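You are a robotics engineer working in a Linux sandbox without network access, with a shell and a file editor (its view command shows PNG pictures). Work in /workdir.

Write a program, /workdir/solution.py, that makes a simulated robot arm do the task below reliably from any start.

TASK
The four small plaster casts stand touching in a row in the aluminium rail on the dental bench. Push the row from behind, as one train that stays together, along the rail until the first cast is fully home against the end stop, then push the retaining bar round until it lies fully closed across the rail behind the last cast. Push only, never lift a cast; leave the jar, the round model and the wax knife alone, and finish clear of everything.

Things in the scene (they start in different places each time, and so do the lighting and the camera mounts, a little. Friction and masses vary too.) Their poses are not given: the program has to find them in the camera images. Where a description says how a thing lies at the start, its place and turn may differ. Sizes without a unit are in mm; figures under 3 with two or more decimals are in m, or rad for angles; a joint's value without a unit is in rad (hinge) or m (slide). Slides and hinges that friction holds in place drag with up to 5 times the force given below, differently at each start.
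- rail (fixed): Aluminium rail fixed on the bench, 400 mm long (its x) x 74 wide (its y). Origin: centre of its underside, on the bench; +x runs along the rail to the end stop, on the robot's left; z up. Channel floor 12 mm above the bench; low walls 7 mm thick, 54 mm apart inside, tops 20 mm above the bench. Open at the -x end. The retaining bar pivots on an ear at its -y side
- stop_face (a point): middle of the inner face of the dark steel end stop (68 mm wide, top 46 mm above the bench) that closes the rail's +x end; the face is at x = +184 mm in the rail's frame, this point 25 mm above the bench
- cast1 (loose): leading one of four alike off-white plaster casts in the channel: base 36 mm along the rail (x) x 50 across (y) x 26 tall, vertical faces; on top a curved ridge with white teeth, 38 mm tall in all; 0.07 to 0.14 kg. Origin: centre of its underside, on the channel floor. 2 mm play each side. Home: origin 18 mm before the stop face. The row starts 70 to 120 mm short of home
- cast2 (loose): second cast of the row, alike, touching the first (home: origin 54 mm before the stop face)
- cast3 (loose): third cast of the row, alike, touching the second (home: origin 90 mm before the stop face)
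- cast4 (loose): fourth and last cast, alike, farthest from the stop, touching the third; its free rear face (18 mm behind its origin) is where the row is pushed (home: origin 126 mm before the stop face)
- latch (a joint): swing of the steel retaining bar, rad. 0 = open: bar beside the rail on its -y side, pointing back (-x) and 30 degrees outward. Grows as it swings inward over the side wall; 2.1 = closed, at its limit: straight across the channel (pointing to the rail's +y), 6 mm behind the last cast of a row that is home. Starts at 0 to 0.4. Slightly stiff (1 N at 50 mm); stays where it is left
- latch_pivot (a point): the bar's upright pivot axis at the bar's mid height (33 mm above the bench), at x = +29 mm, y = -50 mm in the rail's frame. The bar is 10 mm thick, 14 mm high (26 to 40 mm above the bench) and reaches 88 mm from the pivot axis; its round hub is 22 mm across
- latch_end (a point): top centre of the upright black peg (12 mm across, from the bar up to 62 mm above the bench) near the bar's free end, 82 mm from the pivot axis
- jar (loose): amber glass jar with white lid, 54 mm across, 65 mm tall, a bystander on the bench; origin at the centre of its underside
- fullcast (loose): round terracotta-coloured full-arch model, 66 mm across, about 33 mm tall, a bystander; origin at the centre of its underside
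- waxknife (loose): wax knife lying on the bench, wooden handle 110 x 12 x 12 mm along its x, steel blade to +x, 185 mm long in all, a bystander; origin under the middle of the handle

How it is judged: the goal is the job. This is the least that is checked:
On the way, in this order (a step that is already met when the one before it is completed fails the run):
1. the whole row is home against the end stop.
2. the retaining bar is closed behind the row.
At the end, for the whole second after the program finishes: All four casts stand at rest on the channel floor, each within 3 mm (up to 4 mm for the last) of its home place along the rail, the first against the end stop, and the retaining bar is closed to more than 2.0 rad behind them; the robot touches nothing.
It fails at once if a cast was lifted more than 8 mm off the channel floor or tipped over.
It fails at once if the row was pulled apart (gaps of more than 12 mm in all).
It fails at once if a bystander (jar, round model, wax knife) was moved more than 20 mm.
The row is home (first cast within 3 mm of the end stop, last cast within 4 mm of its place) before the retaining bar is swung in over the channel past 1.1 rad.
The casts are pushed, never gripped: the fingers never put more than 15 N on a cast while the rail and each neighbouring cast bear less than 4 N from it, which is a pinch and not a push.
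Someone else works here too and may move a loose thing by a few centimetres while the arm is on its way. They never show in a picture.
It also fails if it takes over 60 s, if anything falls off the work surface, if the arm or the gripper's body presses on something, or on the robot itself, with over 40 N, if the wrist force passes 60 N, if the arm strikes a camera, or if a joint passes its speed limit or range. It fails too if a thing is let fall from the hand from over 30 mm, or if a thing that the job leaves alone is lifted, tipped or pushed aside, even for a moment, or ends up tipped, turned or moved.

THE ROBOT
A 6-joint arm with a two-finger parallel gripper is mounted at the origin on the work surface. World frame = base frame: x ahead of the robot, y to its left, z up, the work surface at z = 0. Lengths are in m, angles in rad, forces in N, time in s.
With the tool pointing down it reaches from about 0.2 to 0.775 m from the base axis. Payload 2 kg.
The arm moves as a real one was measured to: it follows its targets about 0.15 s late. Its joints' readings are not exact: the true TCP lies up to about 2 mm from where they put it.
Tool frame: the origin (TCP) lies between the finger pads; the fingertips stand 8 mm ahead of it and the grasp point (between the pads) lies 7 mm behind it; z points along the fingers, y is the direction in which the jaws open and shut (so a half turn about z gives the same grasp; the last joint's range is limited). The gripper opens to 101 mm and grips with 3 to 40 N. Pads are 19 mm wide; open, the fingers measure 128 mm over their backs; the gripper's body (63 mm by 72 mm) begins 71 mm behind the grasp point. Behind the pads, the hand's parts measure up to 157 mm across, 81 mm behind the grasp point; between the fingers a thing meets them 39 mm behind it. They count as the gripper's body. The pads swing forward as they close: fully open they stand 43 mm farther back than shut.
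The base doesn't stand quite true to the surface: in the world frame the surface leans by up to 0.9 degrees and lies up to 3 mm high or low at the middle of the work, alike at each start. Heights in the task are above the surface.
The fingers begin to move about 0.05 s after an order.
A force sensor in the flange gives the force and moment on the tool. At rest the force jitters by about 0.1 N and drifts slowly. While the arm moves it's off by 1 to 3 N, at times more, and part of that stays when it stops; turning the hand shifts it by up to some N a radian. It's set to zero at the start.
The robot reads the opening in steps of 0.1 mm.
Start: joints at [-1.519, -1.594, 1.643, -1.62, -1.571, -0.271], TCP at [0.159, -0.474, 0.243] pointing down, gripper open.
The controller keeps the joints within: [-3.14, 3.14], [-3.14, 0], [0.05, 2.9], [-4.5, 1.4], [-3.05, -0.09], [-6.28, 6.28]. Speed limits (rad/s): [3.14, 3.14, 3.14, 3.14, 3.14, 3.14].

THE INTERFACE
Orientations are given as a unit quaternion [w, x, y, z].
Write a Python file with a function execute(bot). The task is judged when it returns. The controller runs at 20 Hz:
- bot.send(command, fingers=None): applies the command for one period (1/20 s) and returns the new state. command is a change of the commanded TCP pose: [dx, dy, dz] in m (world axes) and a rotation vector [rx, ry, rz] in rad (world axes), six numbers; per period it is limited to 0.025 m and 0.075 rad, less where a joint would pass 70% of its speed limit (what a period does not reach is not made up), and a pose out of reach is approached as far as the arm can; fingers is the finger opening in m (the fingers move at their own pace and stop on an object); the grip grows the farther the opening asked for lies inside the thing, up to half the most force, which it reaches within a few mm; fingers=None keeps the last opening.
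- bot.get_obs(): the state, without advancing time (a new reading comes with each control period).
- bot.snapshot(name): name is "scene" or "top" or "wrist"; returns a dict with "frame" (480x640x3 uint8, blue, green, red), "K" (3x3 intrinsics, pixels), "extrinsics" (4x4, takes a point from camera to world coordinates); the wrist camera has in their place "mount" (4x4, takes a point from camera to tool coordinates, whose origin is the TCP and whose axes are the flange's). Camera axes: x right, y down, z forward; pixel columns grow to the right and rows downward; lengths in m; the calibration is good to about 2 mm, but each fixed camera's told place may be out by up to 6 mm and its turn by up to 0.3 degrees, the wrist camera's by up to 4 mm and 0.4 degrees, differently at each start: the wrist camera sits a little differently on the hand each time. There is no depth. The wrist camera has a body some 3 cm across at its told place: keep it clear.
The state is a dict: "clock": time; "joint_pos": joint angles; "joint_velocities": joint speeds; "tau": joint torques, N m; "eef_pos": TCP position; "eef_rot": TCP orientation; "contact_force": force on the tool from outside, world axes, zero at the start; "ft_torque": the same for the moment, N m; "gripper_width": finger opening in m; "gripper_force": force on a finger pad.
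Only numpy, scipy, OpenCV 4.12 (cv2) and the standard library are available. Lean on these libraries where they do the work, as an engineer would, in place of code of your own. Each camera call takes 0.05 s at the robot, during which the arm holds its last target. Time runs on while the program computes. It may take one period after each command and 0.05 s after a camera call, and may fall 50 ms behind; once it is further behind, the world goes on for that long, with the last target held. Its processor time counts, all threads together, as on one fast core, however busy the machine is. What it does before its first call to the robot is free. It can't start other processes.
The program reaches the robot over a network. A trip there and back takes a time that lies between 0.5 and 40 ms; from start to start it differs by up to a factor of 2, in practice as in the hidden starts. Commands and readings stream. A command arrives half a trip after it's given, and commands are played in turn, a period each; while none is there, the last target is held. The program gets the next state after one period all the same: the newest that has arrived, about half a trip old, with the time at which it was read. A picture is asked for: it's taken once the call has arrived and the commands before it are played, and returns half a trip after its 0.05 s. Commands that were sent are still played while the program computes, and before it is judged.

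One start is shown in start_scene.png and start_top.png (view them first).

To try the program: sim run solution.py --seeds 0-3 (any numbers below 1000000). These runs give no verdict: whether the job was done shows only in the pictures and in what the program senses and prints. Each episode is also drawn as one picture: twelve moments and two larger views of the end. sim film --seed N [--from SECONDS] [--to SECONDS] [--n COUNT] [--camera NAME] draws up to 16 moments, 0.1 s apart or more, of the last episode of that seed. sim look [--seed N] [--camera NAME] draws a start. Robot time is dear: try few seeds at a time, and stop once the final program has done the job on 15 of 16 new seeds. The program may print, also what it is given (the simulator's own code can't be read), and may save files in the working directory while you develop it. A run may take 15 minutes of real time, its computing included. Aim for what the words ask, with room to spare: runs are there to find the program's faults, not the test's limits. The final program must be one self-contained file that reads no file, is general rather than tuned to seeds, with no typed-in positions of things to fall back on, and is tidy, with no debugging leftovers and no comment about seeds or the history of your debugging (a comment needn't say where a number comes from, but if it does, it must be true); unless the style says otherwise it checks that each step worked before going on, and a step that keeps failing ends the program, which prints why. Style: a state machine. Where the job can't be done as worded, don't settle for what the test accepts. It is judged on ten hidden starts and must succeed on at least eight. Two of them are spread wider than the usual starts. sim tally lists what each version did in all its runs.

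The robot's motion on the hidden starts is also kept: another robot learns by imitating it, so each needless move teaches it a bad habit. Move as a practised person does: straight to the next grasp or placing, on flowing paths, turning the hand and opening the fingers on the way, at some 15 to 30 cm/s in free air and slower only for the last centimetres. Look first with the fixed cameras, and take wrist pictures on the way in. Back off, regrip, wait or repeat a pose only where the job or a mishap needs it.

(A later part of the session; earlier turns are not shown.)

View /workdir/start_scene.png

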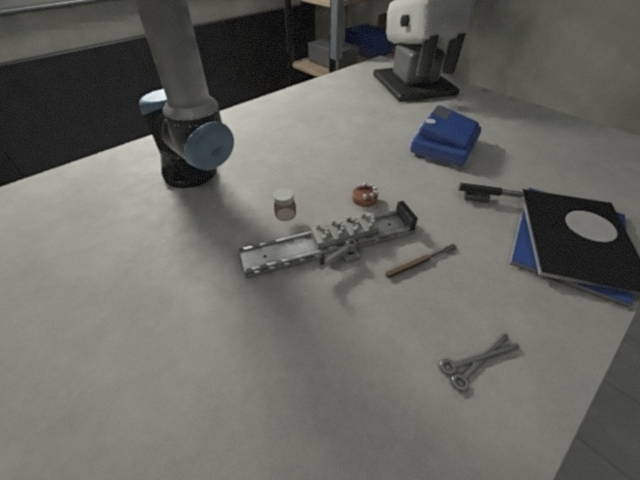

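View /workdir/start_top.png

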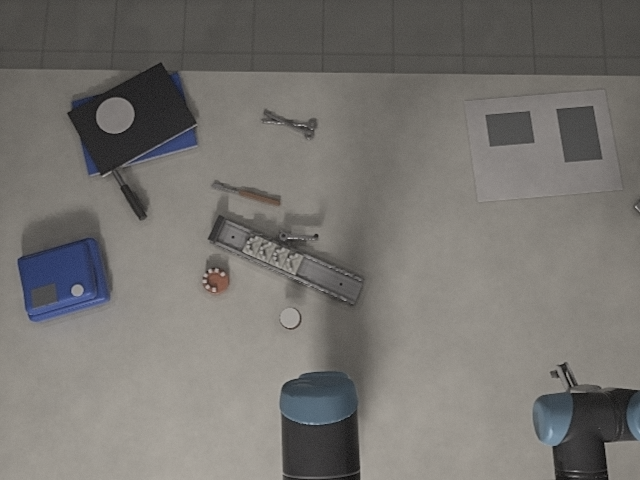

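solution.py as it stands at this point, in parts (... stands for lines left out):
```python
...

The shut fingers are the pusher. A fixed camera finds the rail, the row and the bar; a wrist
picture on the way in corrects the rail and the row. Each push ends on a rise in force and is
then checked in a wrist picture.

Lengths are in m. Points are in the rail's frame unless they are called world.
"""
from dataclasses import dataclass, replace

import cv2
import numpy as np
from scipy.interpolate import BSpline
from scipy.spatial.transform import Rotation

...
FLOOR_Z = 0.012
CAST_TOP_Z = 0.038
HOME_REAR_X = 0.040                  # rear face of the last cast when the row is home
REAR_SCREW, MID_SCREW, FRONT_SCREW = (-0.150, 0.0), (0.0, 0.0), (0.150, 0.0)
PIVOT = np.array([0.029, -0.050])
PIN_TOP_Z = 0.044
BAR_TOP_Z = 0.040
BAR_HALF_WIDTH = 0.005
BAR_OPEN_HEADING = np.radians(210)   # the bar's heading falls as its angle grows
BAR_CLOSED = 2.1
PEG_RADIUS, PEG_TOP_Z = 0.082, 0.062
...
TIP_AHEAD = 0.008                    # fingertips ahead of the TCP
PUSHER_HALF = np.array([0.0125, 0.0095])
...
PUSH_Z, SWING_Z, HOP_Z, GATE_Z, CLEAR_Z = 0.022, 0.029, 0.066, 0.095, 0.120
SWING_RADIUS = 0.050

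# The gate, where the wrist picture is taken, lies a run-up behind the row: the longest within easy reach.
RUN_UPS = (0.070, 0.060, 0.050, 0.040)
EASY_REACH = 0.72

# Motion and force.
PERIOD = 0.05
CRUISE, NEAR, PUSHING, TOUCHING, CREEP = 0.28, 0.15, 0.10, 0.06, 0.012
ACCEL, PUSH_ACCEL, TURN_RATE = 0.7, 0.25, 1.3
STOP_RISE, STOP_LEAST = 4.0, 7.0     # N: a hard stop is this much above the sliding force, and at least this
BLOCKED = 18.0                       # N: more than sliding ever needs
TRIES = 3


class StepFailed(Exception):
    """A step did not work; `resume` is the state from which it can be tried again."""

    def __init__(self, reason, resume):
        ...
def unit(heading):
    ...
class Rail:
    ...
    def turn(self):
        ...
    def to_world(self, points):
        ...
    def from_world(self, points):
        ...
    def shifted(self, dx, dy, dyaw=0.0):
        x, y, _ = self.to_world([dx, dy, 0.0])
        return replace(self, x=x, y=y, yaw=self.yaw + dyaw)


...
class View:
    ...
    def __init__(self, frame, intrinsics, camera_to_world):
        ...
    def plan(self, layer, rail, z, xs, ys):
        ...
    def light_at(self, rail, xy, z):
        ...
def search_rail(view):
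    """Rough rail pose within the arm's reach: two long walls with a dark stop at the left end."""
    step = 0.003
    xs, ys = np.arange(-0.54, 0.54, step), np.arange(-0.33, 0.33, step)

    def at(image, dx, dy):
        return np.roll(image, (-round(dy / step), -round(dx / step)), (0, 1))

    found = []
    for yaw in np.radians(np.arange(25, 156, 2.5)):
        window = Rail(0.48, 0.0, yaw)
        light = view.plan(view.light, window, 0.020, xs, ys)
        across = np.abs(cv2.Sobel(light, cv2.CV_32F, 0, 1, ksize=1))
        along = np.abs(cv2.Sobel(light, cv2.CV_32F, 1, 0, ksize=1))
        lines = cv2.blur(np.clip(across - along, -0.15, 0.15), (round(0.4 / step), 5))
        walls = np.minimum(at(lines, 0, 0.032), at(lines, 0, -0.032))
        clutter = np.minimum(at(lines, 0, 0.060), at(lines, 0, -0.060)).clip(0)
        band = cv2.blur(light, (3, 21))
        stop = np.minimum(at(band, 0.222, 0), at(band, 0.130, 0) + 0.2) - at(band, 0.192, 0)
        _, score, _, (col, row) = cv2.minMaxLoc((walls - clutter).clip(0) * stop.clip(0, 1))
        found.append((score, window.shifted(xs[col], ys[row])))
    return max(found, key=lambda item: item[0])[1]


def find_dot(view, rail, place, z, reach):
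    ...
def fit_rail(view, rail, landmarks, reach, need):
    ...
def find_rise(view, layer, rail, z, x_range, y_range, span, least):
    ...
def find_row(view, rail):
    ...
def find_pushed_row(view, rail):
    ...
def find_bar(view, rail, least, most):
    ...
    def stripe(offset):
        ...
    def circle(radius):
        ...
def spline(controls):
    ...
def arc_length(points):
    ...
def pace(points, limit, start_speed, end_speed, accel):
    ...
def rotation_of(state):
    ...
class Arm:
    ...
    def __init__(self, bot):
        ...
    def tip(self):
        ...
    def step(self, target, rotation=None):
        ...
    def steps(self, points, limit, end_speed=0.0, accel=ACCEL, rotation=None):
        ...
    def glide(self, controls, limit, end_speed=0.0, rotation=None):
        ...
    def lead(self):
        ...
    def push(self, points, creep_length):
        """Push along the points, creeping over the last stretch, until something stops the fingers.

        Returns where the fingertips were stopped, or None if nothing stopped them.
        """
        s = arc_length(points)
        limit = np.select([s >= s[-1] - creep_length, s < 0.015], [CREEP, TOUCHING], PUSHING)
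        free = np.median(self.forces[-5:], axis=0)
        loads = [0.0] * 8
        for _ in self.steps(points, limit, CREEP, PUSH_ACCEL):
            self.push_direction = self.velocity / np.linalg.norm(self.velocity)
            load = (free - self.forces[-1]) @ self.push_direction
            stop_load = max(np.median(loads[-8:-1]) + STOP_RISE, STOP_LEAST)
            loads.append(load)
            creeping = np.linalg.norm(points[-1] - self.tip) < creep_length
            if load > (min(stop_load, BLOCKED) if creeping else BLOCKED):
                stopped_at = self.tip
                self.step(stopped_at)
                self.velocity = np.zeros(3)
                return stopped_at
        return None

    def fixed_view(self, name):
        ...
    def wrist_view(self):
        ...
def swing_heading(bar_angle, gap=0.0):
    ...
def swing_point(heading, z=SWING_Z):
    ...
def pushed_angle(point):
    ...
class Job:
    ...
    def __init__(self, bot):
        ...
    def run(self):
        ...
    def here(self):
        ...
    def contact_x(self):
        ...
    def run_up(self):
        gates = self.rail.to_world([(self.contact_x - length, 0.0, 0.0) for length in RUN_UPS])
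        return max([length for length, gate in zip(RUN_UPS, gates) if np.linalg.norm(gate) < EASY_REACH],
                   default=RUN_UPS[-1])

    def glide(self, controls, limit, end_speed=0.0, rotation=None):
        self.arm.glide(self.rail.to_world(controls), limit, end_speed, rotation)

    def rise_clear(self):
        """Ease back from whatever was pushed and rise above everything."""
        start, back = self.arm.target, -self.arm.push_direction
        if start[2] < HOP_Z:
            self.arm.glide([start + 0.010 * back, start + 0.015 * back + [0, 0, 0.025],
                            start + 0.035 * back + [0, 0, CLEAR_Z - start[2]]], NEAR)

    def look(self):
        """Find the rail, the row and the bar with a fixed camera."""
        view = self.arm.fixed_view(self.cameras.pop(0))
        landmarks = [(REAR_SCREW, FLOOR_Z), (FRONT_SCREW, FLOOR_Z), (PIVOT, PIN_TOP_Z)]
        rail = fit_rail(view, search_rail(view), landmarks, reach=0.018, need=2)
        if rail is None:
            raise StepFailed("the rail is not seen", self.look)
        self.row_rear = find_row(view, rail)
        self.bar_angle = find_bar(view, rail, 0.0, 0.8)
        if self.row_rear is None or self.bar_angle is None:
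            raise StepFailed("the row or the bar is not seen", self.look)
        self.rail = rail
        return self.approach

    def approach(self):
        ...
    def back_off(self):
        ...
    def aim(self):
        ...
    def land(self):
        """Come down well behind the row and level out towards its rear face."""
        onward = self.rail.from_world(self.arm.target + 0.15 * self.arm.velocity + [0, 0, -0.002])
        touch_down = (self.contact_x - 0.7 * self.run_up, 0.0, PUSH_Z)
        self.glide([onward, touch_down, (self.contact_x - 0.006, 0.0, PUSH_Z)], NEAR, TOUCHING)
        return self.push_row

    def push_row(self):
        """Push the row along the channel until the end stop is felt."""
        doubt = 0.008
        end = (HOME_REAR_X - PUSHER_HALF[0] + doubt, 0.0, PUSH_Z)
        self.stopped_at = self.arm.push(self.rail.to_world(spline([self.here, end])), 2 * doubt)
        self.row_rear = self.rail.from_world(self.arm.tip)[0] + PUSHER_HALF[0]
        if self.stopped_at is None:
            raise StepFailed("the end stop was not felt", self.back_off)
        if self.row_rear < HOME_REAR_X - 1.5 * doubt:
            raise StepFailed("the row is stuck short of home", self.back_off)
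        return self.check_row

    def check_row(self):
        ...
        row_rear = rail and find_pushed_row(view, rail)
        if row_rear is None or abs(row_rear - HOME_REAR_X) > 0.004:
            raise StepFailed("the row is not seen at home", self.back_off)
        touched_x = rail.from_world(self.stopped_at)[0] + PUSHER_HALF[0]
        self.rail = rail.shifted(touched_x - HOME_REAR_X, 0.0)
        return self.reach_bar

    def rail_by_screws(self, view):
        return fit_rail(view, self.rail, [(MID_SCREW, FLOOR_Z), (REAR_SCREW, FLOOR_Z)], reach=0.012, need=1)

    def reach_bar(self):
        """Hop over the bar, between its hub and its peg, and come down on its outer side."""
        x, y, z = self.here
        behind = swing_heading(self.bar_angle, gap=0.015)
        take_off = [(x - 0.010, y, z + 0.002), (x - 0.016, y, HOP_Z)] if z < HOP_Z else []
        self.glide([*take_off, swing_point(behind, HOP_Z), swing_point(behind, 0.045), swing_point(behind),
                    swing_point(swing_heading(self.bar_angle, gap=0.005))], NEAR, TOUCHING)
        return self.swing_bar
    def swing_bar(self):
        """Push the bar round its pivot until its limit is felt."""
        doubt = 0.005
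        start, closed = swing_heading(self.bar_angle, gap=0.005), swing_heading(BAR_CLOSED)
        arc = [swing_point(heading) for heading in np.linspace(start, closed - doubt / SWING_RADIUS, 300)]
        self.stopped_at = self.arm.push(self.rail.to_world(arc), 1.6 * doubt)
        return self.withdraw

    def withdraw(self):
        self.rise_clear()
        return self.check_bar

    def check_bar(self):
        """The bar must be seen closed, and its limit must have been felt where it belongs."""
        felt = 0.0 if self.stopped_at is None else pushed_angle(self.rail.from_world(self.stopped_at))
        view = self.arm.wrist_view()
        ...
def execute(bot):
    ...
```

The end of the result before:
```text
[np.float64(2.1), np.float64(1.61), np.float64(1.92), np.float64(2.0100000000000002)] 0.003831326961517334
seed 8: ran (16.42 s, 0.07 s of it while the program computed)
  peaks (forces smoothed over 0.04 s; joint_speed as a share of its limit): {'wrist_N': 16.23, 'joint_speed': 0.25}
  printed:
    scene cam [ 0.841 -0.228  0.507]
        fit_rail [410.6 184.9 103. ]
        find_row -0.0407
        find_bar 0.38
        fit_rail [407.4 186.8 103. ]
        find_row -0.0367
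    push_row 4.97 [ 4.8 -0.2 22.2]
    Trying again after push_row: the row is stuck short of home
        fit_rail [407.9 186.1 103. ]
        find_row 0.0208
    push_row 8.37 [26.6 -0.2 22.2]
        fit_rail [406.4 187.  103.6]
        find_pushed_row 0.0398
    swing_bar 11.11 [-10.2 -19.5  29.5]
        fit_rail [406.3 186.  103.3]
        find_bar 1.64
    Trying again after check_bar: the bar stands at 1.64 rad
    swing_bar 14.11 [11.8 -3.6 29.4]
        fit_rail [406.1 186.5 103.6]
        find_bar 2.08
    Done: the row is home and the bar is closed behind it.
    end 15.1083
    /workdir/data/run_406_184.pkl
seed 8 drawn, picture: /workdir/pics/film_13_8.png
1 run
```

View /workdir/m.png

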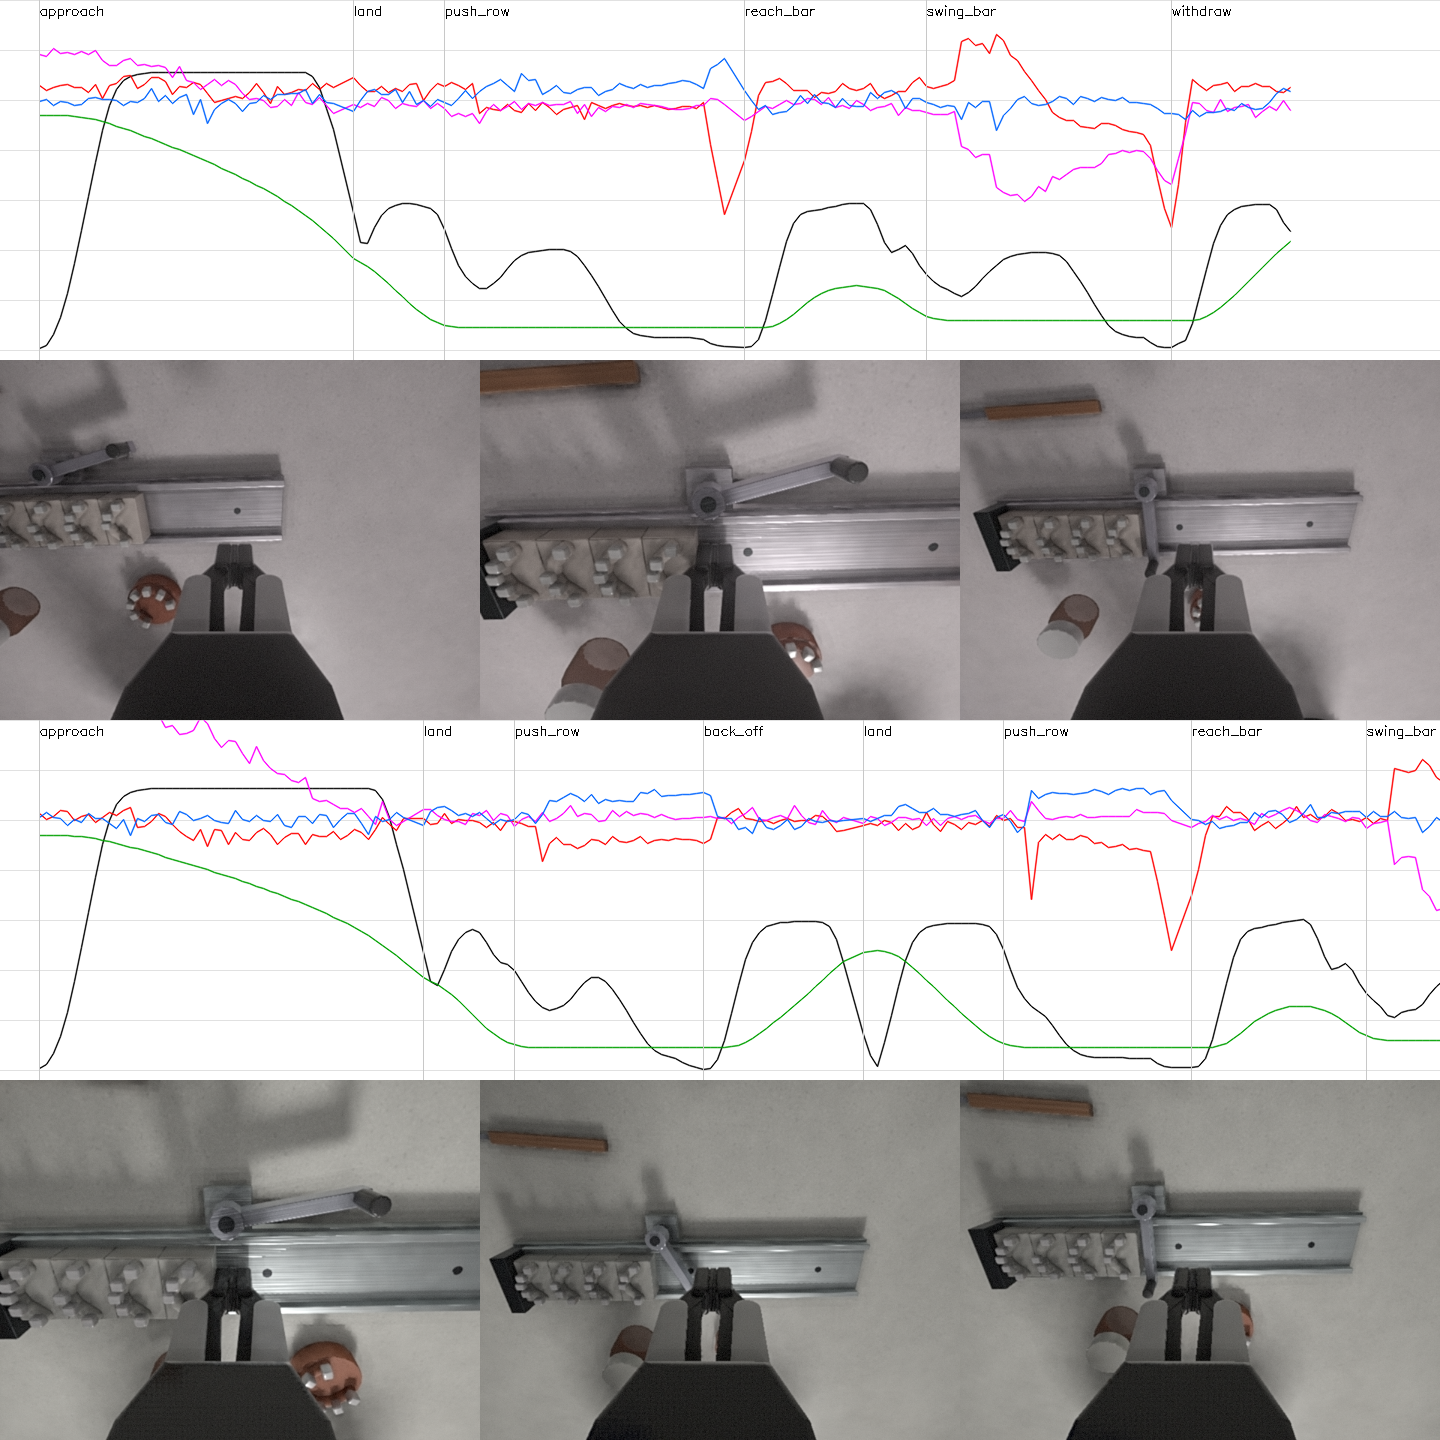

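```bash
cd /workdir; python3 - <<'E'
s=open('solution.py').read()
def rep(a,b):
    global s
    assert s.count(a)==1,a
    s=s.replace(a,b)
rep("0.28, 0.15, 0.10, 0.06, 0.012","0.28, 0.15, 0.10, 0.045, 0.012")
rep("self.contact_x - 0.006, 0.0, PUSH_Z","self.contact_x - 0.008, 0.0, PUSH_Z")
rep("s < 0.015]","s < 0.012]")
rep('''    step = 0.003
    xs, ys''','''    step, mid_reach = 0.003, 0.48
    xs, ys''')
rep("Rail(0.48, 0.0, yaw)","Rail(mid_reach, 0.0, yaw)")
rep("from dataclasses import dataclass, replace","from dataclasses import dataclass")
rep("replace(self, x=x, y=y, yaw=self.yaw + dyaw)","Rail(x, y, self.yaw + dyaw)")
rep('''STOP_RISE, STOP_LEAST = 4.0, 7.0     # N: a hard stop is this much above the sliding force, and at least this
''','''STOP_RISE = 4.0                      # N: a hard stop shows as this much above the sliding force
STOP_LEAST = 7.0                     # N: and as no less than this in all
''')
rep("# Motion and force.","# Speeds (m/s), accelerations (m/s^2), the hand's turning rate (rad/s) and forces.")
m='''    def rail_by_screws(self, view):
        return fit_rail(view, self.rail, [(MID_SCREW, FLOOR_Z), (REAR_SCREW, FLOOR_Z)], reach=0.012, need=1)

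'''
rep(m,"")
rep("    def rise_clear(self):",'''    def rail_by_screws(self, view):
        """The rail as this wrist picture shows it, from the two screws behind a row that is home."""
        screws = [(MID_SCREW, FLOOR_Z), (REAR_SCREW, FLOOR_Z)]
        return fit_rail(view, self.rail, screws, reach=0.012, need=1)

    def rise_clear(self):''')
rep("    def withdraw(self):\n",'    def withdraw(self):\n        """Leave the bar and end above the rail, touching nothing."""\n')
rep('''    def look(self):''','''    # The states, in order.

    def look(self):''')
rep("        doubt = 0.008\n","        doubt = 0.008  # in the stop's place, as the wrist camera gave it\n")
rep("        doubt = 0.005\n","        doubt = 0.005  # in the limit's place, which the row's touch has fixed\n")
open('solution.py','w').write(s)
E
cat solution.py | sed -n '14,60p;215,500p'; sim run solution.py --seeds 1000-1003
```

```text
from scipy.spatial.transform import Rotation

# The rail and what is on it.
FLOOR_Z = 0.012
CAST_TOP_Z = 0.038
HOME_REAR_X = 0.040                  # rear face of the last cast when the row is home
REAR_SCREW, MID_SCREW, FRONT_SCREW = (-0.150, 0.0), (0.0, 0.0), (0.150, 0.0)
PIVOT = np.array([0.029, -0.050])
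PIN_TOP_Z = 0.044
BAR_TOP_Z = 0.040
BAR_HALF_WIDTH = 0.005
BAR_OPEN_HEADING = np.radians(210)   # the bar's heading falls as its angle grows
BAR_CLOSED = 2.1
PEG_RADIUS, PEG_TOP_Z = 0.082, 0.062

# The pusher: the shut fingers, with their backs facing along the rail.
TIP_AHEAD = 0.008                    # fingertips ahead of the TCP
PUSHER_HALF = np.array([0.0125, 0.0095])

# Fingertip heights, and the circle about the pivot on which the bar is pushed.
PUSH_Z, SWING_Z, HOP_Z, GATE_Z, CLEAR_Z = 0.022, 0.029, 0.066, 0.095, 0.120
SWING_RADIUS = 0.050

# The gate, where the wrist picture is taken, lies a run-up behind the row: the longest within easy reach.
RUN_UPS = (0.070, 0.060, 0.050, 0.040)
EASY_REACH = 0.72

# Speeds (m/s), accelerations (m/s^2), the hand's turning rate (rad/s) and forces.
PERIOD = 0.05
CRUISE, NEAR, PUSHING, TOUCHING, CREEP = 0.28, 0.15, 0.10, 0.045, 0.012
ACCEL, PUSH_ACCEL, TURN_RATE = 0.7, 0.25, 1.3
STOP_RISE = 4.0                      # N: a hard stop shows as this much above the sliding force
STOP_LEAST = 7.0                     # N: and as no less than this in all
BLOCKED = 18.0                       # N: more than sliding ever needs
TRIES = 3


class StepFailed(Exception):
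    """A step did not work; `resume` is the state from which it can be tried again."""

    def __init__(self, reason, resume):
        super().__init__(reason)
        self.resume = resume


def unit(heading):
    return np.stack([np.cos(heading), np.sin(heading)], axis=-1)
    dark_dot = np.percentile(circle(0.010), 25, axis=1) - np.percentile(circle(0.003), 75, axis=1)
    score = edges + dark_dot.clip(0)
    return angles[score.argmax()] if score.max() > 0.25 else None


# ---------------------------------------------------------------- moving

def spline(controls):
    """Dense points on a smooth curve from the first control point to the last."""
    degree = min(3, len(controls) - 1)
    knots = np.pad(np.linspace(0, 1, len(controls) - degree + 1), degree, mode="edge")
    return BSpline(knots, np.array(controls), degree)(np.linspace(0, 1, 300))


def arc_length(points):
    return np.r_[0, np.cumsum(np.linalg.norm(np.diff(points, axis=0), axis=1))]


def pace(points, limit, start_speed, end_speed, accel):
    """Distance along the points at each period, within the speed limit and the acceleration."""
    s = arc_length(points)
    bend = np.linalg.norm(np.gradient(np.gradient(points, s, axis=0), s, axis=0), axis=1)
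    squared = np.minimum(np.square(limit), accel / (bend + 1e-6))
    squared[0], squared[-1] = start_speed ** 2, end_speed ** 2
    speed = np.sqrt((squared + 2 * accel * np.abs(s[:, None] - s)).min(axis=1))
    times = np.r_[0, np.cumsum(2 * np.diff(s) / (speed[1:] + speed[:-1]))]
    periods = max(1, round(times[-1] / PERIOD))
    return np.interp(np.linspace(0, times[-1], periods + 1)[1:], times, s)


def rotation_of(state):
    return Rotation.from_quat(state["eef_rot"], scalar_first=True)


class Arm:
    """Streams targets for the fingertips (world frame, hand pointing down) and takes pictures."""

    def __init__(self, bot):
        self.bot = bot
        self.state = bot.get_obs()
        self.target = self.tip
        self.rotation = rotation_of(self.state)
        self.velocity = np.zeros(3)
        self.push_direction = np.zeros(3)
        self.forces = []

    @property
    def tip(self):
        return self.state["eef_pos"] - np.array([0, 0, TIP_AHEAD])

    def step(self, target, rotation=None):
        rotation = self.rotation if rotation is None else rotation
        move = target - self.target
        turn = (rotation * self.rotation.inv()).as_rotvec()
        self.state = self.bot.send(np.r_[move, turn], 0.0)
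        self.target, self.rotation, self.velocity = target, rotation, move / PERIOD
        self.forces.append(np.array(self.state["contact_force"]))

    def steps(self, points, limit, end_speed=0.0, accel=ACCEL, rotation=None):
        """Go along the points, turning the hand on the way; yields after each period."""
        s = arc_length(points)
        start = self.rotation
        turn = np.zeros(3) if rotation is None else (rotation * start.inv()).as_rotvec()
        limit = np.minimum(limit, TURN_RATE * s[-1] / (1.5 * np.linalg.norm(turn) + 1e-6))
        for distance in pace(points, limit, np.linalg.norm(self.velocity), end_speed, accel):
            share = distance / s[-1]
            self.step(np.array([np.interp(distance, s, axis) for axis in points.T]),
                      Rotation.from_rotvec(turn * share ** 2 * (3 - 2 * share)) * start)
            yield

    def glide(self, controls, limit, end_speed=0.0, rotation=None):
        """A free move on a smooth curve from the present target."""
        for _ in self.steps(spline([self.target, *controls]), limit, end_speed, ACCEL, rotation):
            pass
        if end_speed == 0:
            self.velocity = np.zeros(3)

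    def lead(self):
        """Put the target ahead by a camera call's length, so that the arm coasts through the call."""
        velocity = self.velocity
        self.step(self.target + 2 * PERIOD * velocity)
        self.velocity = velocity

    def push(self, points, creep_length):
        """Push along the points, creeping over the last stretch, until something stops the fingers.

        Returns where the fingertips were stopped, or None if nothing stopped them.
        """
        s = arc_length(points)
        limit = np.select([s >= s[-1] - creep_length, s < 0.012], [CREEP, TOUCHING], PUSHING)
        free = np.median(self.forces[-5:], axis=0)
        loads = [0.0] * 8
        for _ in self.steps(points, limit, CREEP, PUSH_ACCEL):
            self.push_direction = self.velocity / np.linalg.norm(self.velocity)
            load = (free - self.forces[-1]) @ self.push_direction
            stop_load = max(np.median(loads[-8:-1]) + STOP_RISE, STOP_LEAST)
            loads.append(load)
            creeping = np.linalg.norm(points[-1] - self.tip) < creep_length
            if load > (min(stop_load, BLOCKED) if creeping else BLOCKED):
                stopped_at = self.tip
                self.step(stopped_at)
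                self.velocity = np.zeros(3)
                return stopped_at
        return None

    def fixed_view(self, name):
        shot = self.bot.snapshot(name)
        return View(shot["frame"], shot["K"], shot["extrinsics"])

    def wrist_view(self):
        """A wrist picture, placed where the hand was when the camera call's period began."""
        before = self.bot.get_obs()
        shot = self.bot.snapshot("wrist")
        self.state = after = self.bot.get_obs()
        share = 1 - PERIOD / max(after["clock"] - before["clock"], PERIOD)
        turn = (rotation_of(after) * rotation_of(before).inv()).as_rotvec()
        tool = np.eye(4)
        tool[:3, :3] = (Rotation.from_rotvec(share * turn) * rotation_of(before)).as_matrix()
        tool[:3, 3] = before["eef_pos"] + share * (after["eef_pos"] - before["eef_pos"])
        return View(shot["frame"], shot["K"], tool @ shot["mount"])


def swing_heading(bar_angle, gap=0.0):
    """Heading from the pivot at which the pusher, on its circle, is `gap` behind the bar."""
    heading = BAR_OPEN_HEADING - bar_angle
    standoff = BAR_HALF_WIDTH + PUSHER_HALF @ np.abs(unit(heading + np.pi / 2)) + gap
    return heading + np.arcsin(standoff / SWING_RADIUS)


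def swing_point(heading, z=SWING_Z):
    return np.r_[PIVOT + SWING_RADIUS * unit(heading), z]


def pushed_angle(point):
    """The bar's angle when it touches the pusher at this point on its circle."""
    angles = np.arange(0.0, BAR_CLOSED + 0.1, 0.01)
    misses = [np.linalg.norm(swing_point(swing_heading(angle))[:2] - point[:2]) for angle in angles]
    return angles[np.argmin(misses)]


# ---------------------------------------------------------------- the job

class Job:
    """The state machine. Each state is a method that returns the next state, or None at the end."""

    def __init__(self, bot):
        self.arm = Arm(bot)
        self.cameras = ["top", "scene", "top"]
        self.rail = None
        self.row_rear = None
        self.bar_angle = None
        self.stopped_at = None

    def run(self):
        state, failures = self.look, {}
        while state is not None:
            try:
                state = state()
            except StepFailed as failure:
                failures[failure.resume] = failures.get(failure.resume, 0) + 1
                if failures[failure.resume] >= TRIES:
                    self.rise_clear()
                    print(f"Giving up in {state.__name__}: {failure}")
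                    return
                print(f"Trying again after {state.__name__}: {failure}")
                state = failure.resume
        print("Done: the row is home and the bar is closed behind it.")

    @property
    def here(self):
        return self.rail.from_world(self.arm.target)

    @property
    def contact_x(self):
        """x of the pusher's centre when it touches the row."""
        return self.row_rear - PUSHER_HALF[0]

    @property
    def run_up(self):
        gates = self.rail.to_world([(self.contact_x - length, 0.0, 0.0) for length in RUN_UPS])
        return max([length for length, gate in zip(RUN_UPS, gates) if np.linalg.norm(gate) < EASY_REACH],
                   default=RUN_UPS[-1])

    def glide(self, controls, limit, end_speed=0.0, rotation=None):
        self.arm.glide(self.rail.to_world(controls), limit, end_speed, rotation)

    def rail_by_screws(self, view):
        """The rail as this wrist picture shows it, from the two screws behind a row that is home."""
        screws = [(MID_SCREW, FLOOR_Z), (REAR_SCREW, FLOOR_Z)]
        return fit_rail(view, self.rail, screws, reach=0.012, need=1)

    def rise_clear(self):
        """Ease back from whatever was pushed and rise above everything."""
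        start, back = self.arm.target, -self.arm.push_direction
        if start[2] < HOP_Z:
            self.arm.glide([start + 0.010 * back, start + 0.015 * back + [0, 0, 0.025],
                            start + 0.035 * back + [0, 0, CLEAR_Z - start[2]]], NEAR)

    # The states, in order.

    def look(self):
        """Find the rail, the row and the bar with a fixed camera."""
        view = self.arm.fixed_view(self.cameras.pop(0))
        landmarks = [(REAR_SCREW, FLOOR_Z), (FRONT_SCREW, FLOOR_Z), (PIVOT, PIN_TOP_Z)]
        rail = fit_rail(view, search_rail(view), landmarks, reach=0.018, need=2)
        if rail is None:
            raise StepFailed("the rail is not seen", self.look)
        self.row_rear = find_row(view, rail)
        self.bar_angle = find_bar(view, rail, 0.0, 0.8)
        if self.row_rear is None or self.bar_angle is None:
            raise StepFailed("the row or the bar is not seen", self.look)
        self.rail = rail
        return self.approach

    def approach(self):
        """Fly to the gate above and behind the row, shutting the fingers and turning the hand."""
        gate = np.array([self.contact_x - self.run_up, 0.0, GATE_Z])
        camera_on_bar_side = Rotation.from_euler("xz", [np.pi, self.rail.yaw - np.pi / 2])
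        self.glide([gate + [-0.035, 0.0, 0.060], gate], CRUISE, NEAR, camera_on_bar_side)
        self.arm.lead()
        return self.aim

    def back_off(self):
        """After a mishap, return to the gate."""
        x, y, z = self.here
        gate_x = min(x - 0.020, self.contact_x - self.run_up)
        self.glide([(x - 0.015, y, z), (gate_x, 0.0, GATE_Z), (gate_x, 0.0, CLEAR_Z)], NEAR)
        return self.aim

    def aim(self):
        """Correct the rail's place, and find the row anew in case it has been moved."""
        view = self.arm.wrist_view()
        rail = fit_rail(view, self.rail, [(REAR_SCREW, FLOOR_Z)], reach=0.024, need=1)
        if rail is None:
            raise StepFailed("the wrist camera does not see the rail", self.back_off)
        row_rear = find_row(view, rail)
        if row_rear is None:
            raise StepFailed("the wrist camera does not see the row", self.back_off)
        if self.arm.state["gripper_width"] > 0.004:
            raise StepFailed("the fingers are not shut", self.back_off)
        self.rail, self.row_rear = rail, row_rear
        return self.land

    def land(self):
        """Come down well behind the row and level out towards its rear face."""
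        onward = self.rail.from_world(self.arm.target + 0.15 * self.arm.velocity + [0, 0, -0.002])
        touch_down = (self.contact_x - 0.7 * self.run_up, 0.0, PUSH_Z)
        self.glide([onward, touch_down, (self.contact_x - 0.008, 0.0, PUSH_Z)], NEAR, TOUCHING)
        return self.push_row

    def push_row(self):
        """Push the row along the channel until the end stop is felt."""
        doubt = 0.008  # in the stop's place, as the wrist camera gave it
        end = (HOME_REAR_X - PUSHER_HALF[0] + doubt, 0.0, PUSH_Z)
        self.stopped_at = self.arm.push(self.rail.to_world(spline([self.here, end])), 2 * doubt)
        self.row_rear = self.rail.from_world(self.arm.tip)[0] + PUSHER_HALF[0]
        if self.stopped_at is None:
            raise StepFailed("the end stop was not felt", self.back_off)
        if self.row_rear < HOME_REAR_X - 1.5 * doubt:
            raise StepFailed("the row is stuck short of home", self.back_off)
        return self.check_row

    def check_row(self):
        """See that the row is home, then let the touch fix the rail's place along its length."""
        view = self.arm.wrist_view()
        rail = self.rail_by_screws(view)
        row_rear = rail and find_pushed_row(view, rail)
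        if row_rear is None or abs(row_rear - HOME_REAR_X) > 0.004:
            raise StepFailed("the row is not seen at home", self.back_off)
        touched_x = rail.from_world(self.stopped_at)[0] + PUSHER_HALF[0]
        self.rail = rail.shifted(touched_x - HOME_REAR_X, 0.0)
        return self.reach_bar

    def reach_bar(self):
        """Hop over the bar, between its hub and its peg, and come down on its outer side."""
        x, y, z = self.here
        behind = swing_heading(self.bar_angle, gap=0.015)
        take_off = [(x - 0.010, y, z + 0.002), (x - 0.016, y, HOP_Z)] if z < HOP_Z else []
        self.glide([*take_off, swing_point(behind, HOP_Z), swing_point(behind, 0.045), swing_point(behind),
                    swing_point(swing_heading(self.bar_angle, gap=0.005))], NEAR, TOUCHING)
        return self.swing_bar

    def swing_bar(self):
        """Push the bar round its pivot until its limit is felt."""
        doubt = 0.005  # in the limit's place, which the row's touch has fixed
        start, closed = swing_heading(self.bar_angle, gap=0.005), swing_heading(BAR_CLOSED)
seed 1000: ran (10.58 s)
  peaks (forces smoothed over 0.04 s; joint_speed as a share of its limit): {'wrist_N': 13.85, 'joint_speed': 0.2}
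  printed:
    Done: the row is home and the bar is closed behind it.
seed 1001: ran (11.37 s, 0.05 s of it while the program computed)
  peaks (forces smoothed over 0.04 s; joint_speed as a share of its limit): {'wrist_N': 14.74, 'joint_speed': 0.23}
  printed:
    Done: the row is home and the bar is closed behind it.
seed 1002: ran (10.63 s, 0.05 s of it while the program computed)
  peaks (forces smoothed over 0.04 s; joint_speed as a share of its limit): {'wrist_N': 12.48, 'joint_speed': 0.19}
  printed:
    Done: the row is home and the bar is closed behind it.
seed 1003: ran (10.47 s)
  peaks (forces smoothed over 0.04 s; joint_speed as a share of its limit): {'wrist_N': 18.6, 'joint_speed': 0.18}
  printed:
    Done: the row is home and the bar is closed behind it.
seed 1000 drawn, picture: /workdir/pics/film_17_1000.png
seed 1001 drawn, picture: /workdir/pics/film_17_1001.png
seed 1002 drawn, picture: /workdir/pics/film_17_1002.png
seed 1003 drawn, picture: /workdir/pics/film_17_1003.png
4 run
```

```bash
cd /workdir; cat > dev/ends.py <<'E'
import cv2,numpy as np,sys,glob,os
I=[]
for s in sys.argv[1:]:
    f=cv2.imread(max(glob.glob(f'pics/film_*_{s}.png'),key=os.path.getmtime))[675:][60:330,0:420]
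    f=cv2.convertScaleAbs(cv2.resize(f,None,fx=1.5,fy=1.5,interpolation=cv2.INTER_CUBIC),alpha=1.4);cv2.putText(f,s,(500,25),0,.8,(0,0,255),2);I.append(f)
I+=[I[0]*0]*(-len(I)%3)
cv2.imwrite('m.png',np.vstack([np.hstack(I[k:k+3]) for k in range(0,len(I),3)]))
E
sim run solution.py --seeds 1004-1008 | grep -v drawn; python3 dev/ends.py $(seq 1000 1008)
```

View /workdir/m.png

```text
seed 1004: ran (10.37 s)
  peaks (forces smoothed over 0.04 s; joint_speed as a share of its limit): {'wrist_N': 16.99, 'joint_speed': 0.19}
  printed:
    Done: the row is home and the bar is closed behind it.
seed 1005: ran (10.73 s)
  peaks (forces smoothed over 0.04 s; joint_speed as a share of its limit): {'wrist_N': 16.11, 'joint_speed': 0.18}
  printed:
    Done: the row is home and the bar is closed behind it.
seed 1006: ran (10.22 s)
  peaks (forces smoothed over 0.04 s; joint_speed as a share of its limit): {'wrist_N': 16.99, 'joint_speed': 0.2}
  printed:
    Done: the row is home and the bar is closed behind it.
seed 1007: ran (10.43 s)
  peaks (forces smoothed over 0.04 s; joint_speed as a share of its limit): {'wrist_N': 12.4, 'joint_speed': 0.2}
  printed:
    Done: the row is home and the bar is closed behind it.
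seed 1008: ran (10.77 s)
  peaks (forces smoothed over 0.04 s; joint_speed as a share of its limit): {'wrist_N': 14.23, 'joint_speed': 0.23}
  printed:
    Done: the row is home and the bar is closed behind it.
5 run
```

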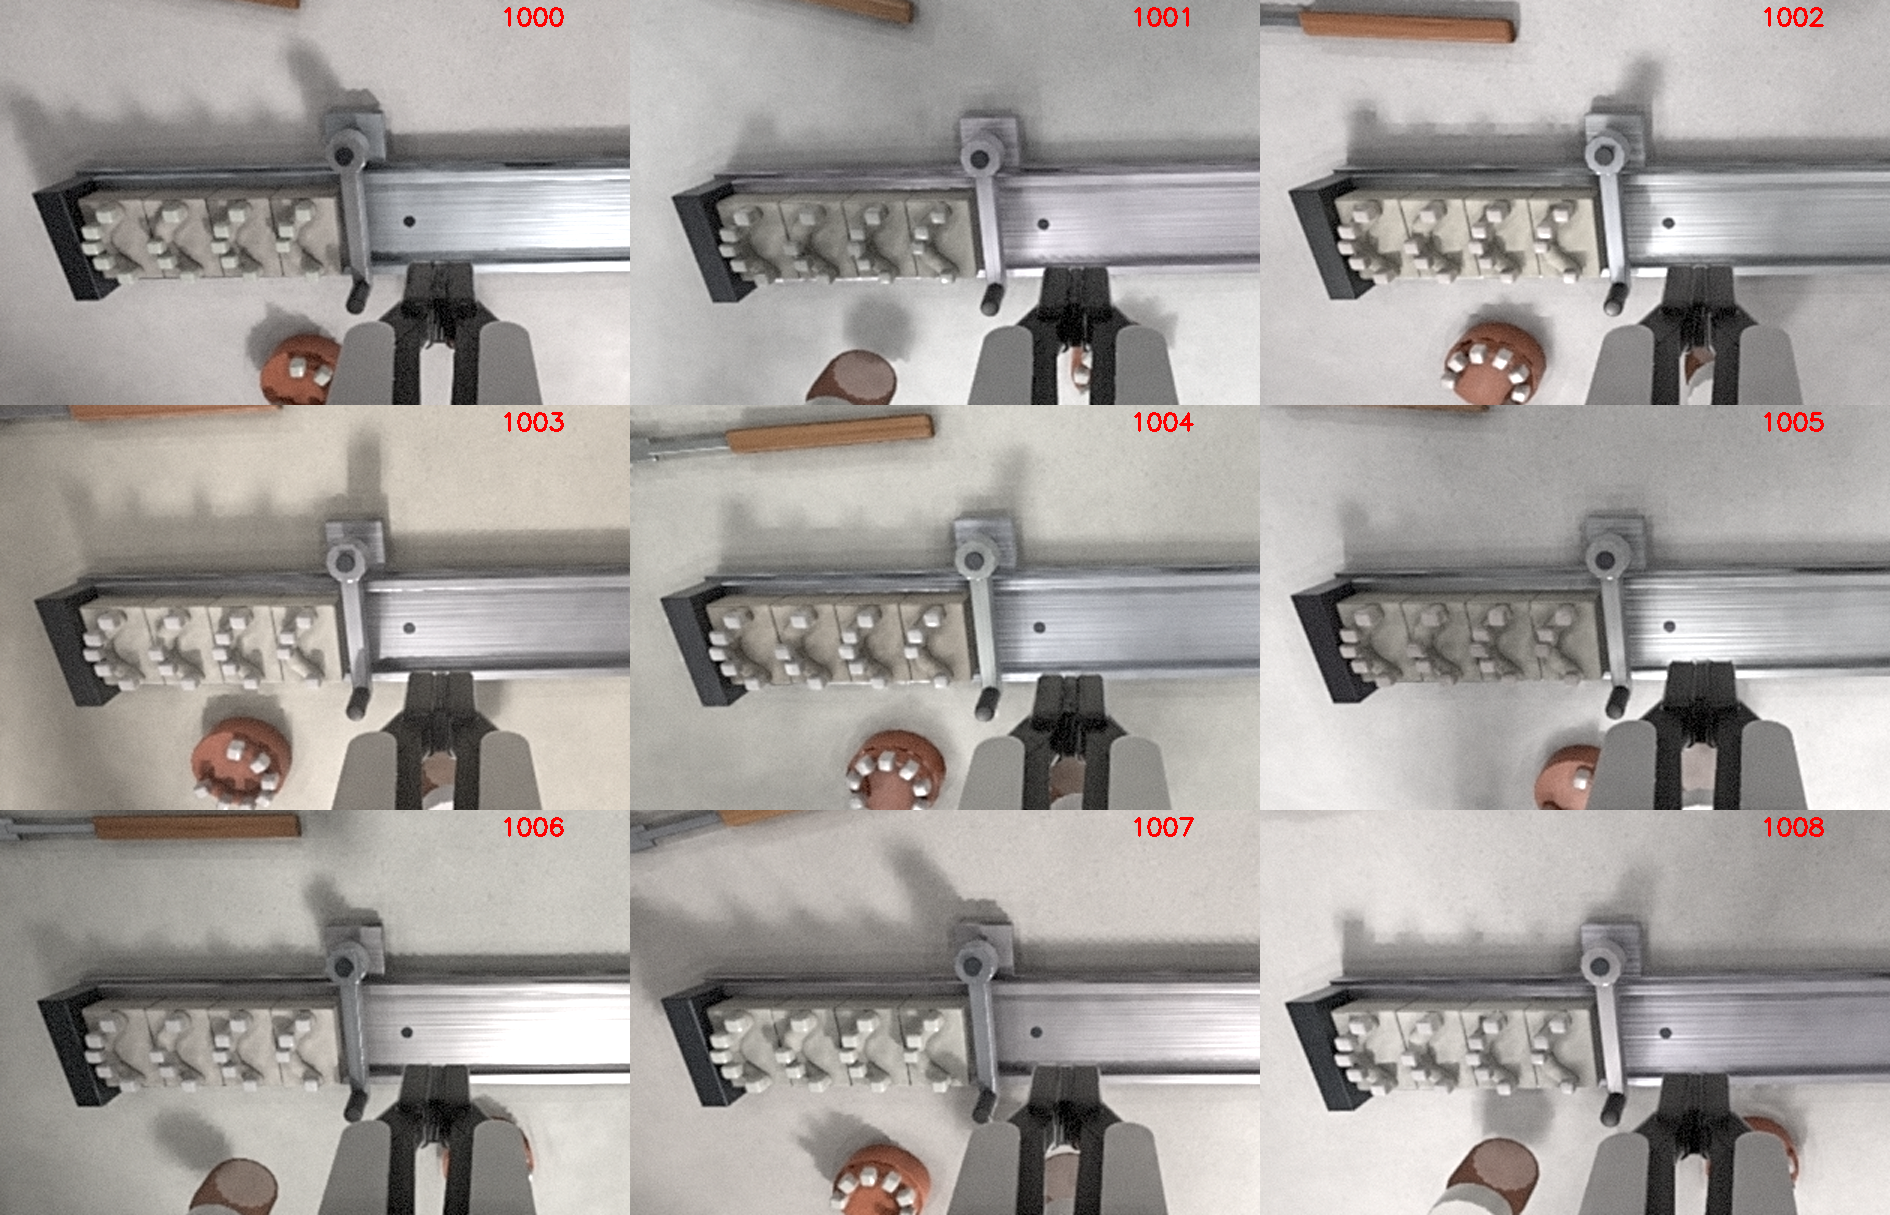

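```bash
cd /workdir; sim run solution.py --seeds 1009-1015 | grep -v drawn; python3 dev/ends.py $(seq 1009 1015); sim tally; tail -45 solution.py
```

View /workdir/m.png

```text
seed 1009: ran (10.87 s)
  peaks (forces smoothed over 0.04 s; joint_speed as a share of its limit): {'wrist_N': 13.69, 'joint_speed': 0.19}
  printed:
    Done: the row is home and the bar is closed behind it.
seed 1010: ran (10.48 s)
  peaks (forces smoothed over 0.04 s; joint_speed as a share of its limit): {'wrist_N': 17.8, 'joint_speed': 0.22}
  printed:
    Done: the row is home and the bar is closed behind it.
seed 1011: ran (11.15 s)
  peaks (forces smoothed over 0.04 s; joint_speed as a share of its limit): {'wrist_N': 15.13, 'joint_speed': 0.21}
  printed:
    Done: the row is home and the bar is closed behind it.
seed 1012: ran (10.87 s)
  peaks (forces smoothed over 0.04 s; joint_speed as a share of its limit): {'wrist_N': 17.87, 'joint_speed': 0.18}
  printed:
    Done: the row is home and the bar is closed behind it.
seed 1013: ran (10.57 s)
  peaks (forces smoothed over 0.04 s; joint_speed as a share of its limit): {'wrist_N': 18.17, 'joint_speed': 0.18}
  printed:
    Done: the row is home and the bar is closed behind it.
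seed 1014: ran (10.78 s)
  peaks (forces smoothed over 0.04 s; joint_speed as a share of its limit): {'wrist_N': 15.03, 'joint_speed': 0.19}
  printed:
    Done: the row is home and the bar is closed behind it.
seed 1015: ran (10.58 s)
  peaks (forces smoothed over 0.04 s; joint_speed as a share of its limit): {'wrist_N': 16.02, 'joint_speed': 0.18}
  printed:
    Done: the row is home and the bar is closed behind it.
7 run
version 1, dev/probe0.py: 1 runs, on seeds 1; peak wrist force 0 N, highest fall 0 mm, largest shift of a thing to be left alone 0 mm
version 2, dev/probe1.py: 1 runs, on seeds 1; peak wrist force 34 N, highest fall 0 mm, largest shift of a thing to be left alone 0 mm
version 3, dev/rec.py: 2 runs, on seeds 2-3; peak wrist force 14 N, highest fall 0 mm, largest shift of a thing to be left alone 0 mm
version 4, dev/rec.py: 6 runs, on seeds 4-7,14,27; peak wrist force 16 N, highest fall 0 mm, largest shift of a thing to be left alone 0 mm
version 5, dev/recf.py: 1 runs, on seeds 8; peak wrist force 13 N, highest fall 0 mm, largest shift of a thing to be left alone 0 mm
version 6, dev/rec.py: 1 runs, on seeds 4; peak wrist force 15 N, highest fall 0 mm, largest shift of a thing to be left alone 0 mm
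version 7, dev/recf.py: 1 runs, on seeds 8; peak wrist force 16 N, highest fall 0 mm, largest shift of a thing to be left alone 0 mm
version 8, solution.py as it stands: 16 runs, on seeds 1000-1015; peak wrist force 19 N, highest fall 0 mm, largest shift of a thing to be left alone 0 mm
            raise StepFailed("the row is not seen at home", self.back_off)
        touched_x = rail.from_world(self.stopped_at)[0] + PUSHER_HALF[0]
        self.rail = rail.shifted(touched_x - HOME_REAR_X, 0.0)
        return self.reach_bar

    def reach_bar(self):
        """Hop over the bar, between its hub and its peg, and come down on its outer side."""
        x, y, z = self.here
        behind = swing_heading(self.bar_angle, gap=0.015)
        take_off = [(x - 0.010, y, z + 0.002), (x - 0.016, y, HOP_Z)] if z < HOP_Z else []
        self.glide([*take_off, swing_point(behind, HOP_Z), swing_point(behind, 0.045), swing_point(behind),
                    swing_point(swing_heading(self.bar_angle, gap=0.005))], NEAR, TOUCHING)
        return self.swing_bar

    def swing_bar(self):
        """Push the bar round its pivot until its limit is felt."""
        doubt = 0.005  # in the limit's place, which the row's touch has fixed
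        start, closed = swing_heading(self.bar_angle, gap=0.005), swing_heading(BAR_CLOSED)
        arc = [swing_point(heading) for heading in np.linspace(start, closed - doubt / SWING_RADIUS, 300)]
        self.stopped_at = self.arm.push(self.rail.to_world(arc), 1.6 * doubt)
        return self.withdraw

    def withdraw(self):
        """Leave the bar and end above the rail, touching nothing."""
        self.rise_clear()
        return self.check_bar

    def check_bar(self):
        """The bar must be seen closed, and its limit must have been felt where it belongs."""
        felt = 0.0 if self.stopped_at is None else pushed_angle(self.rail.from_world(self.stopped_at))
        view = self.arm.wrist_view()
        rail = self.rail_by_screws(view)
        seen = rail and find_bar(view, rail, max(felt - 0.3, 0.0), BAR_CLOSED)
        if seen is None:
            raise StepFailed("the bar is not seen", self.withdraw)
        self.bar_angle = min(seen, BAR_CLOSED)
        if seen < BAR_CLOSED - 0.12:
            raise StepFailed(f"the bar stands at {seen:.2f} rad", self.reach_bar)
        if felt < BAR_CLOSED - 0.05:
            raise StepFailed("the bar's limit was not felt", self.reach_bar)
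        return None


def execute(bot):
    Job(bot).run()
```

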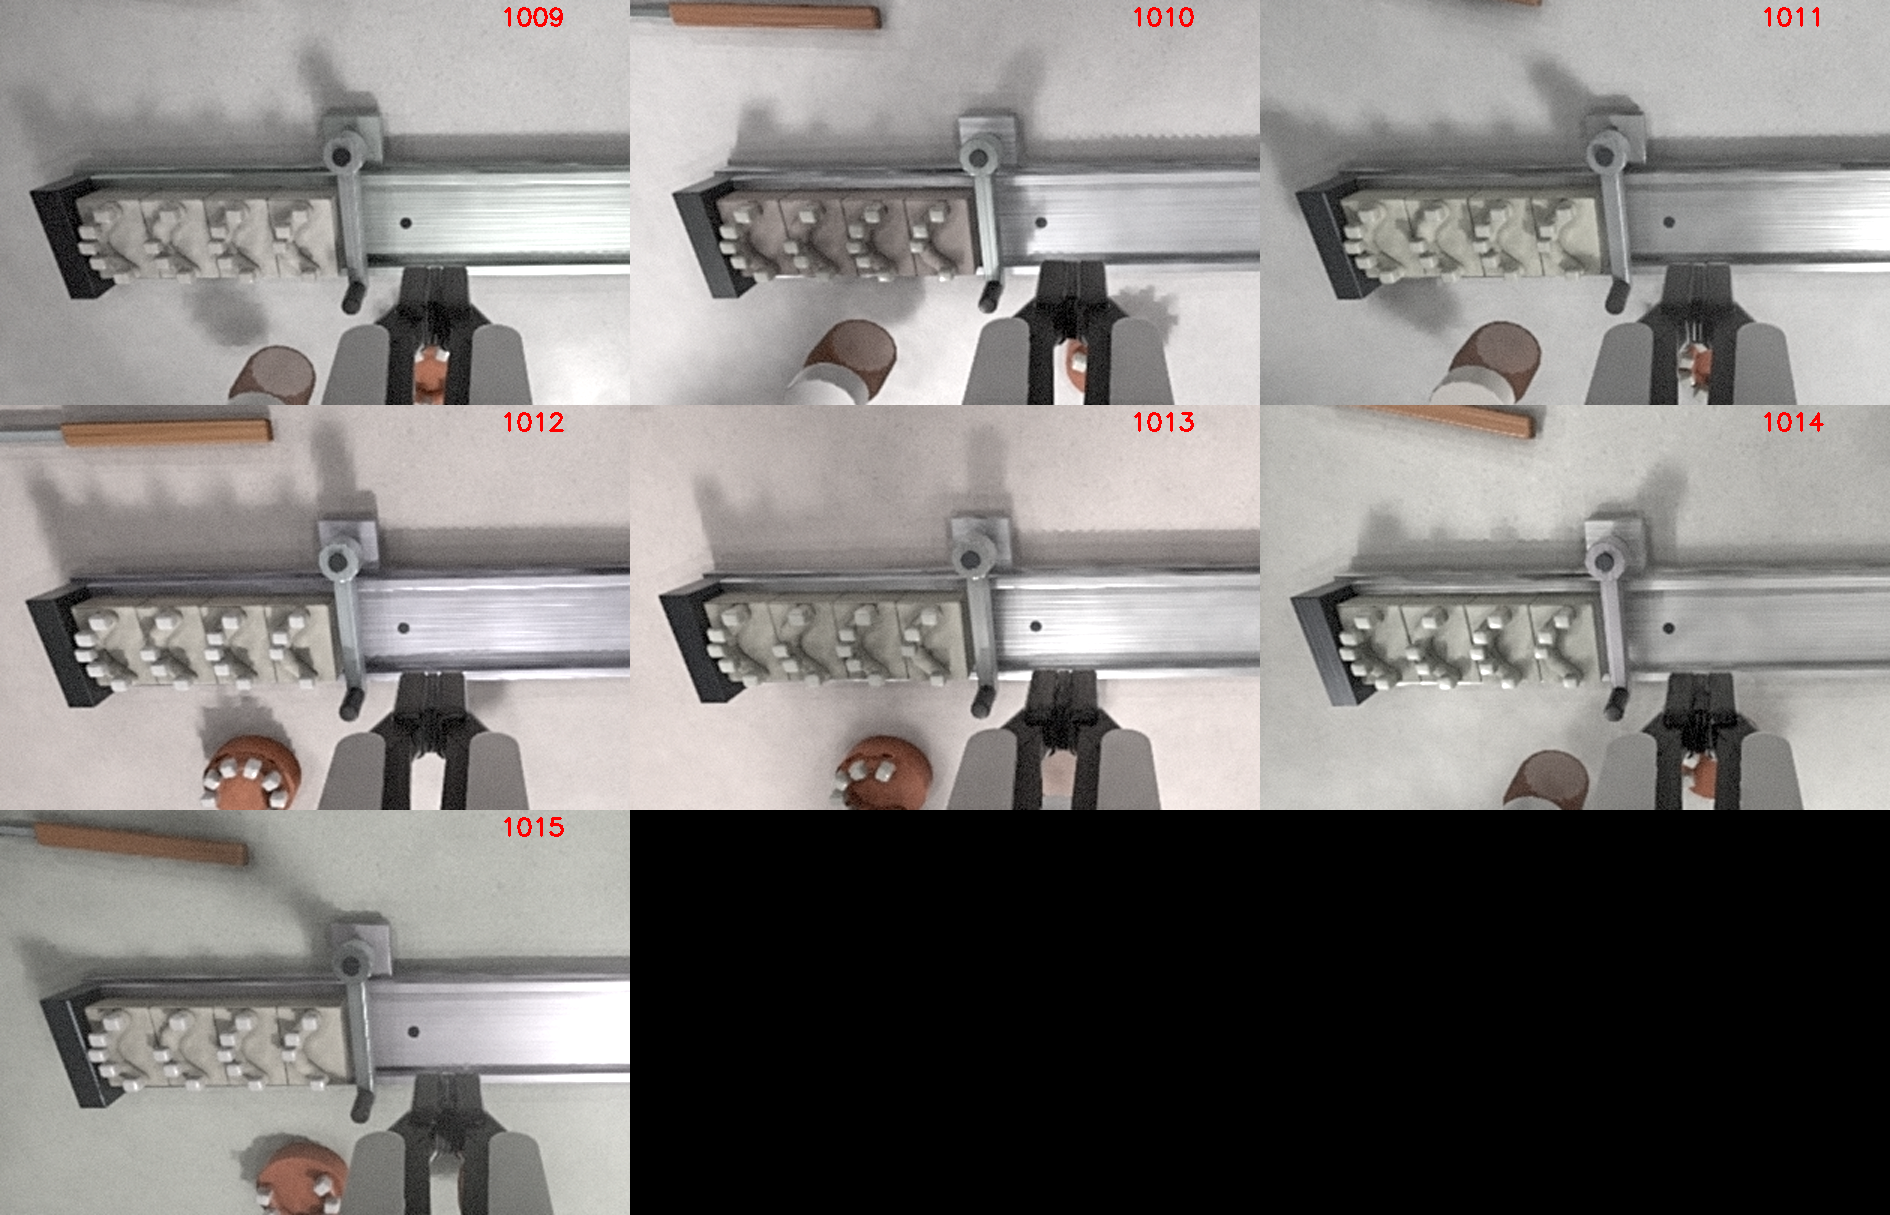

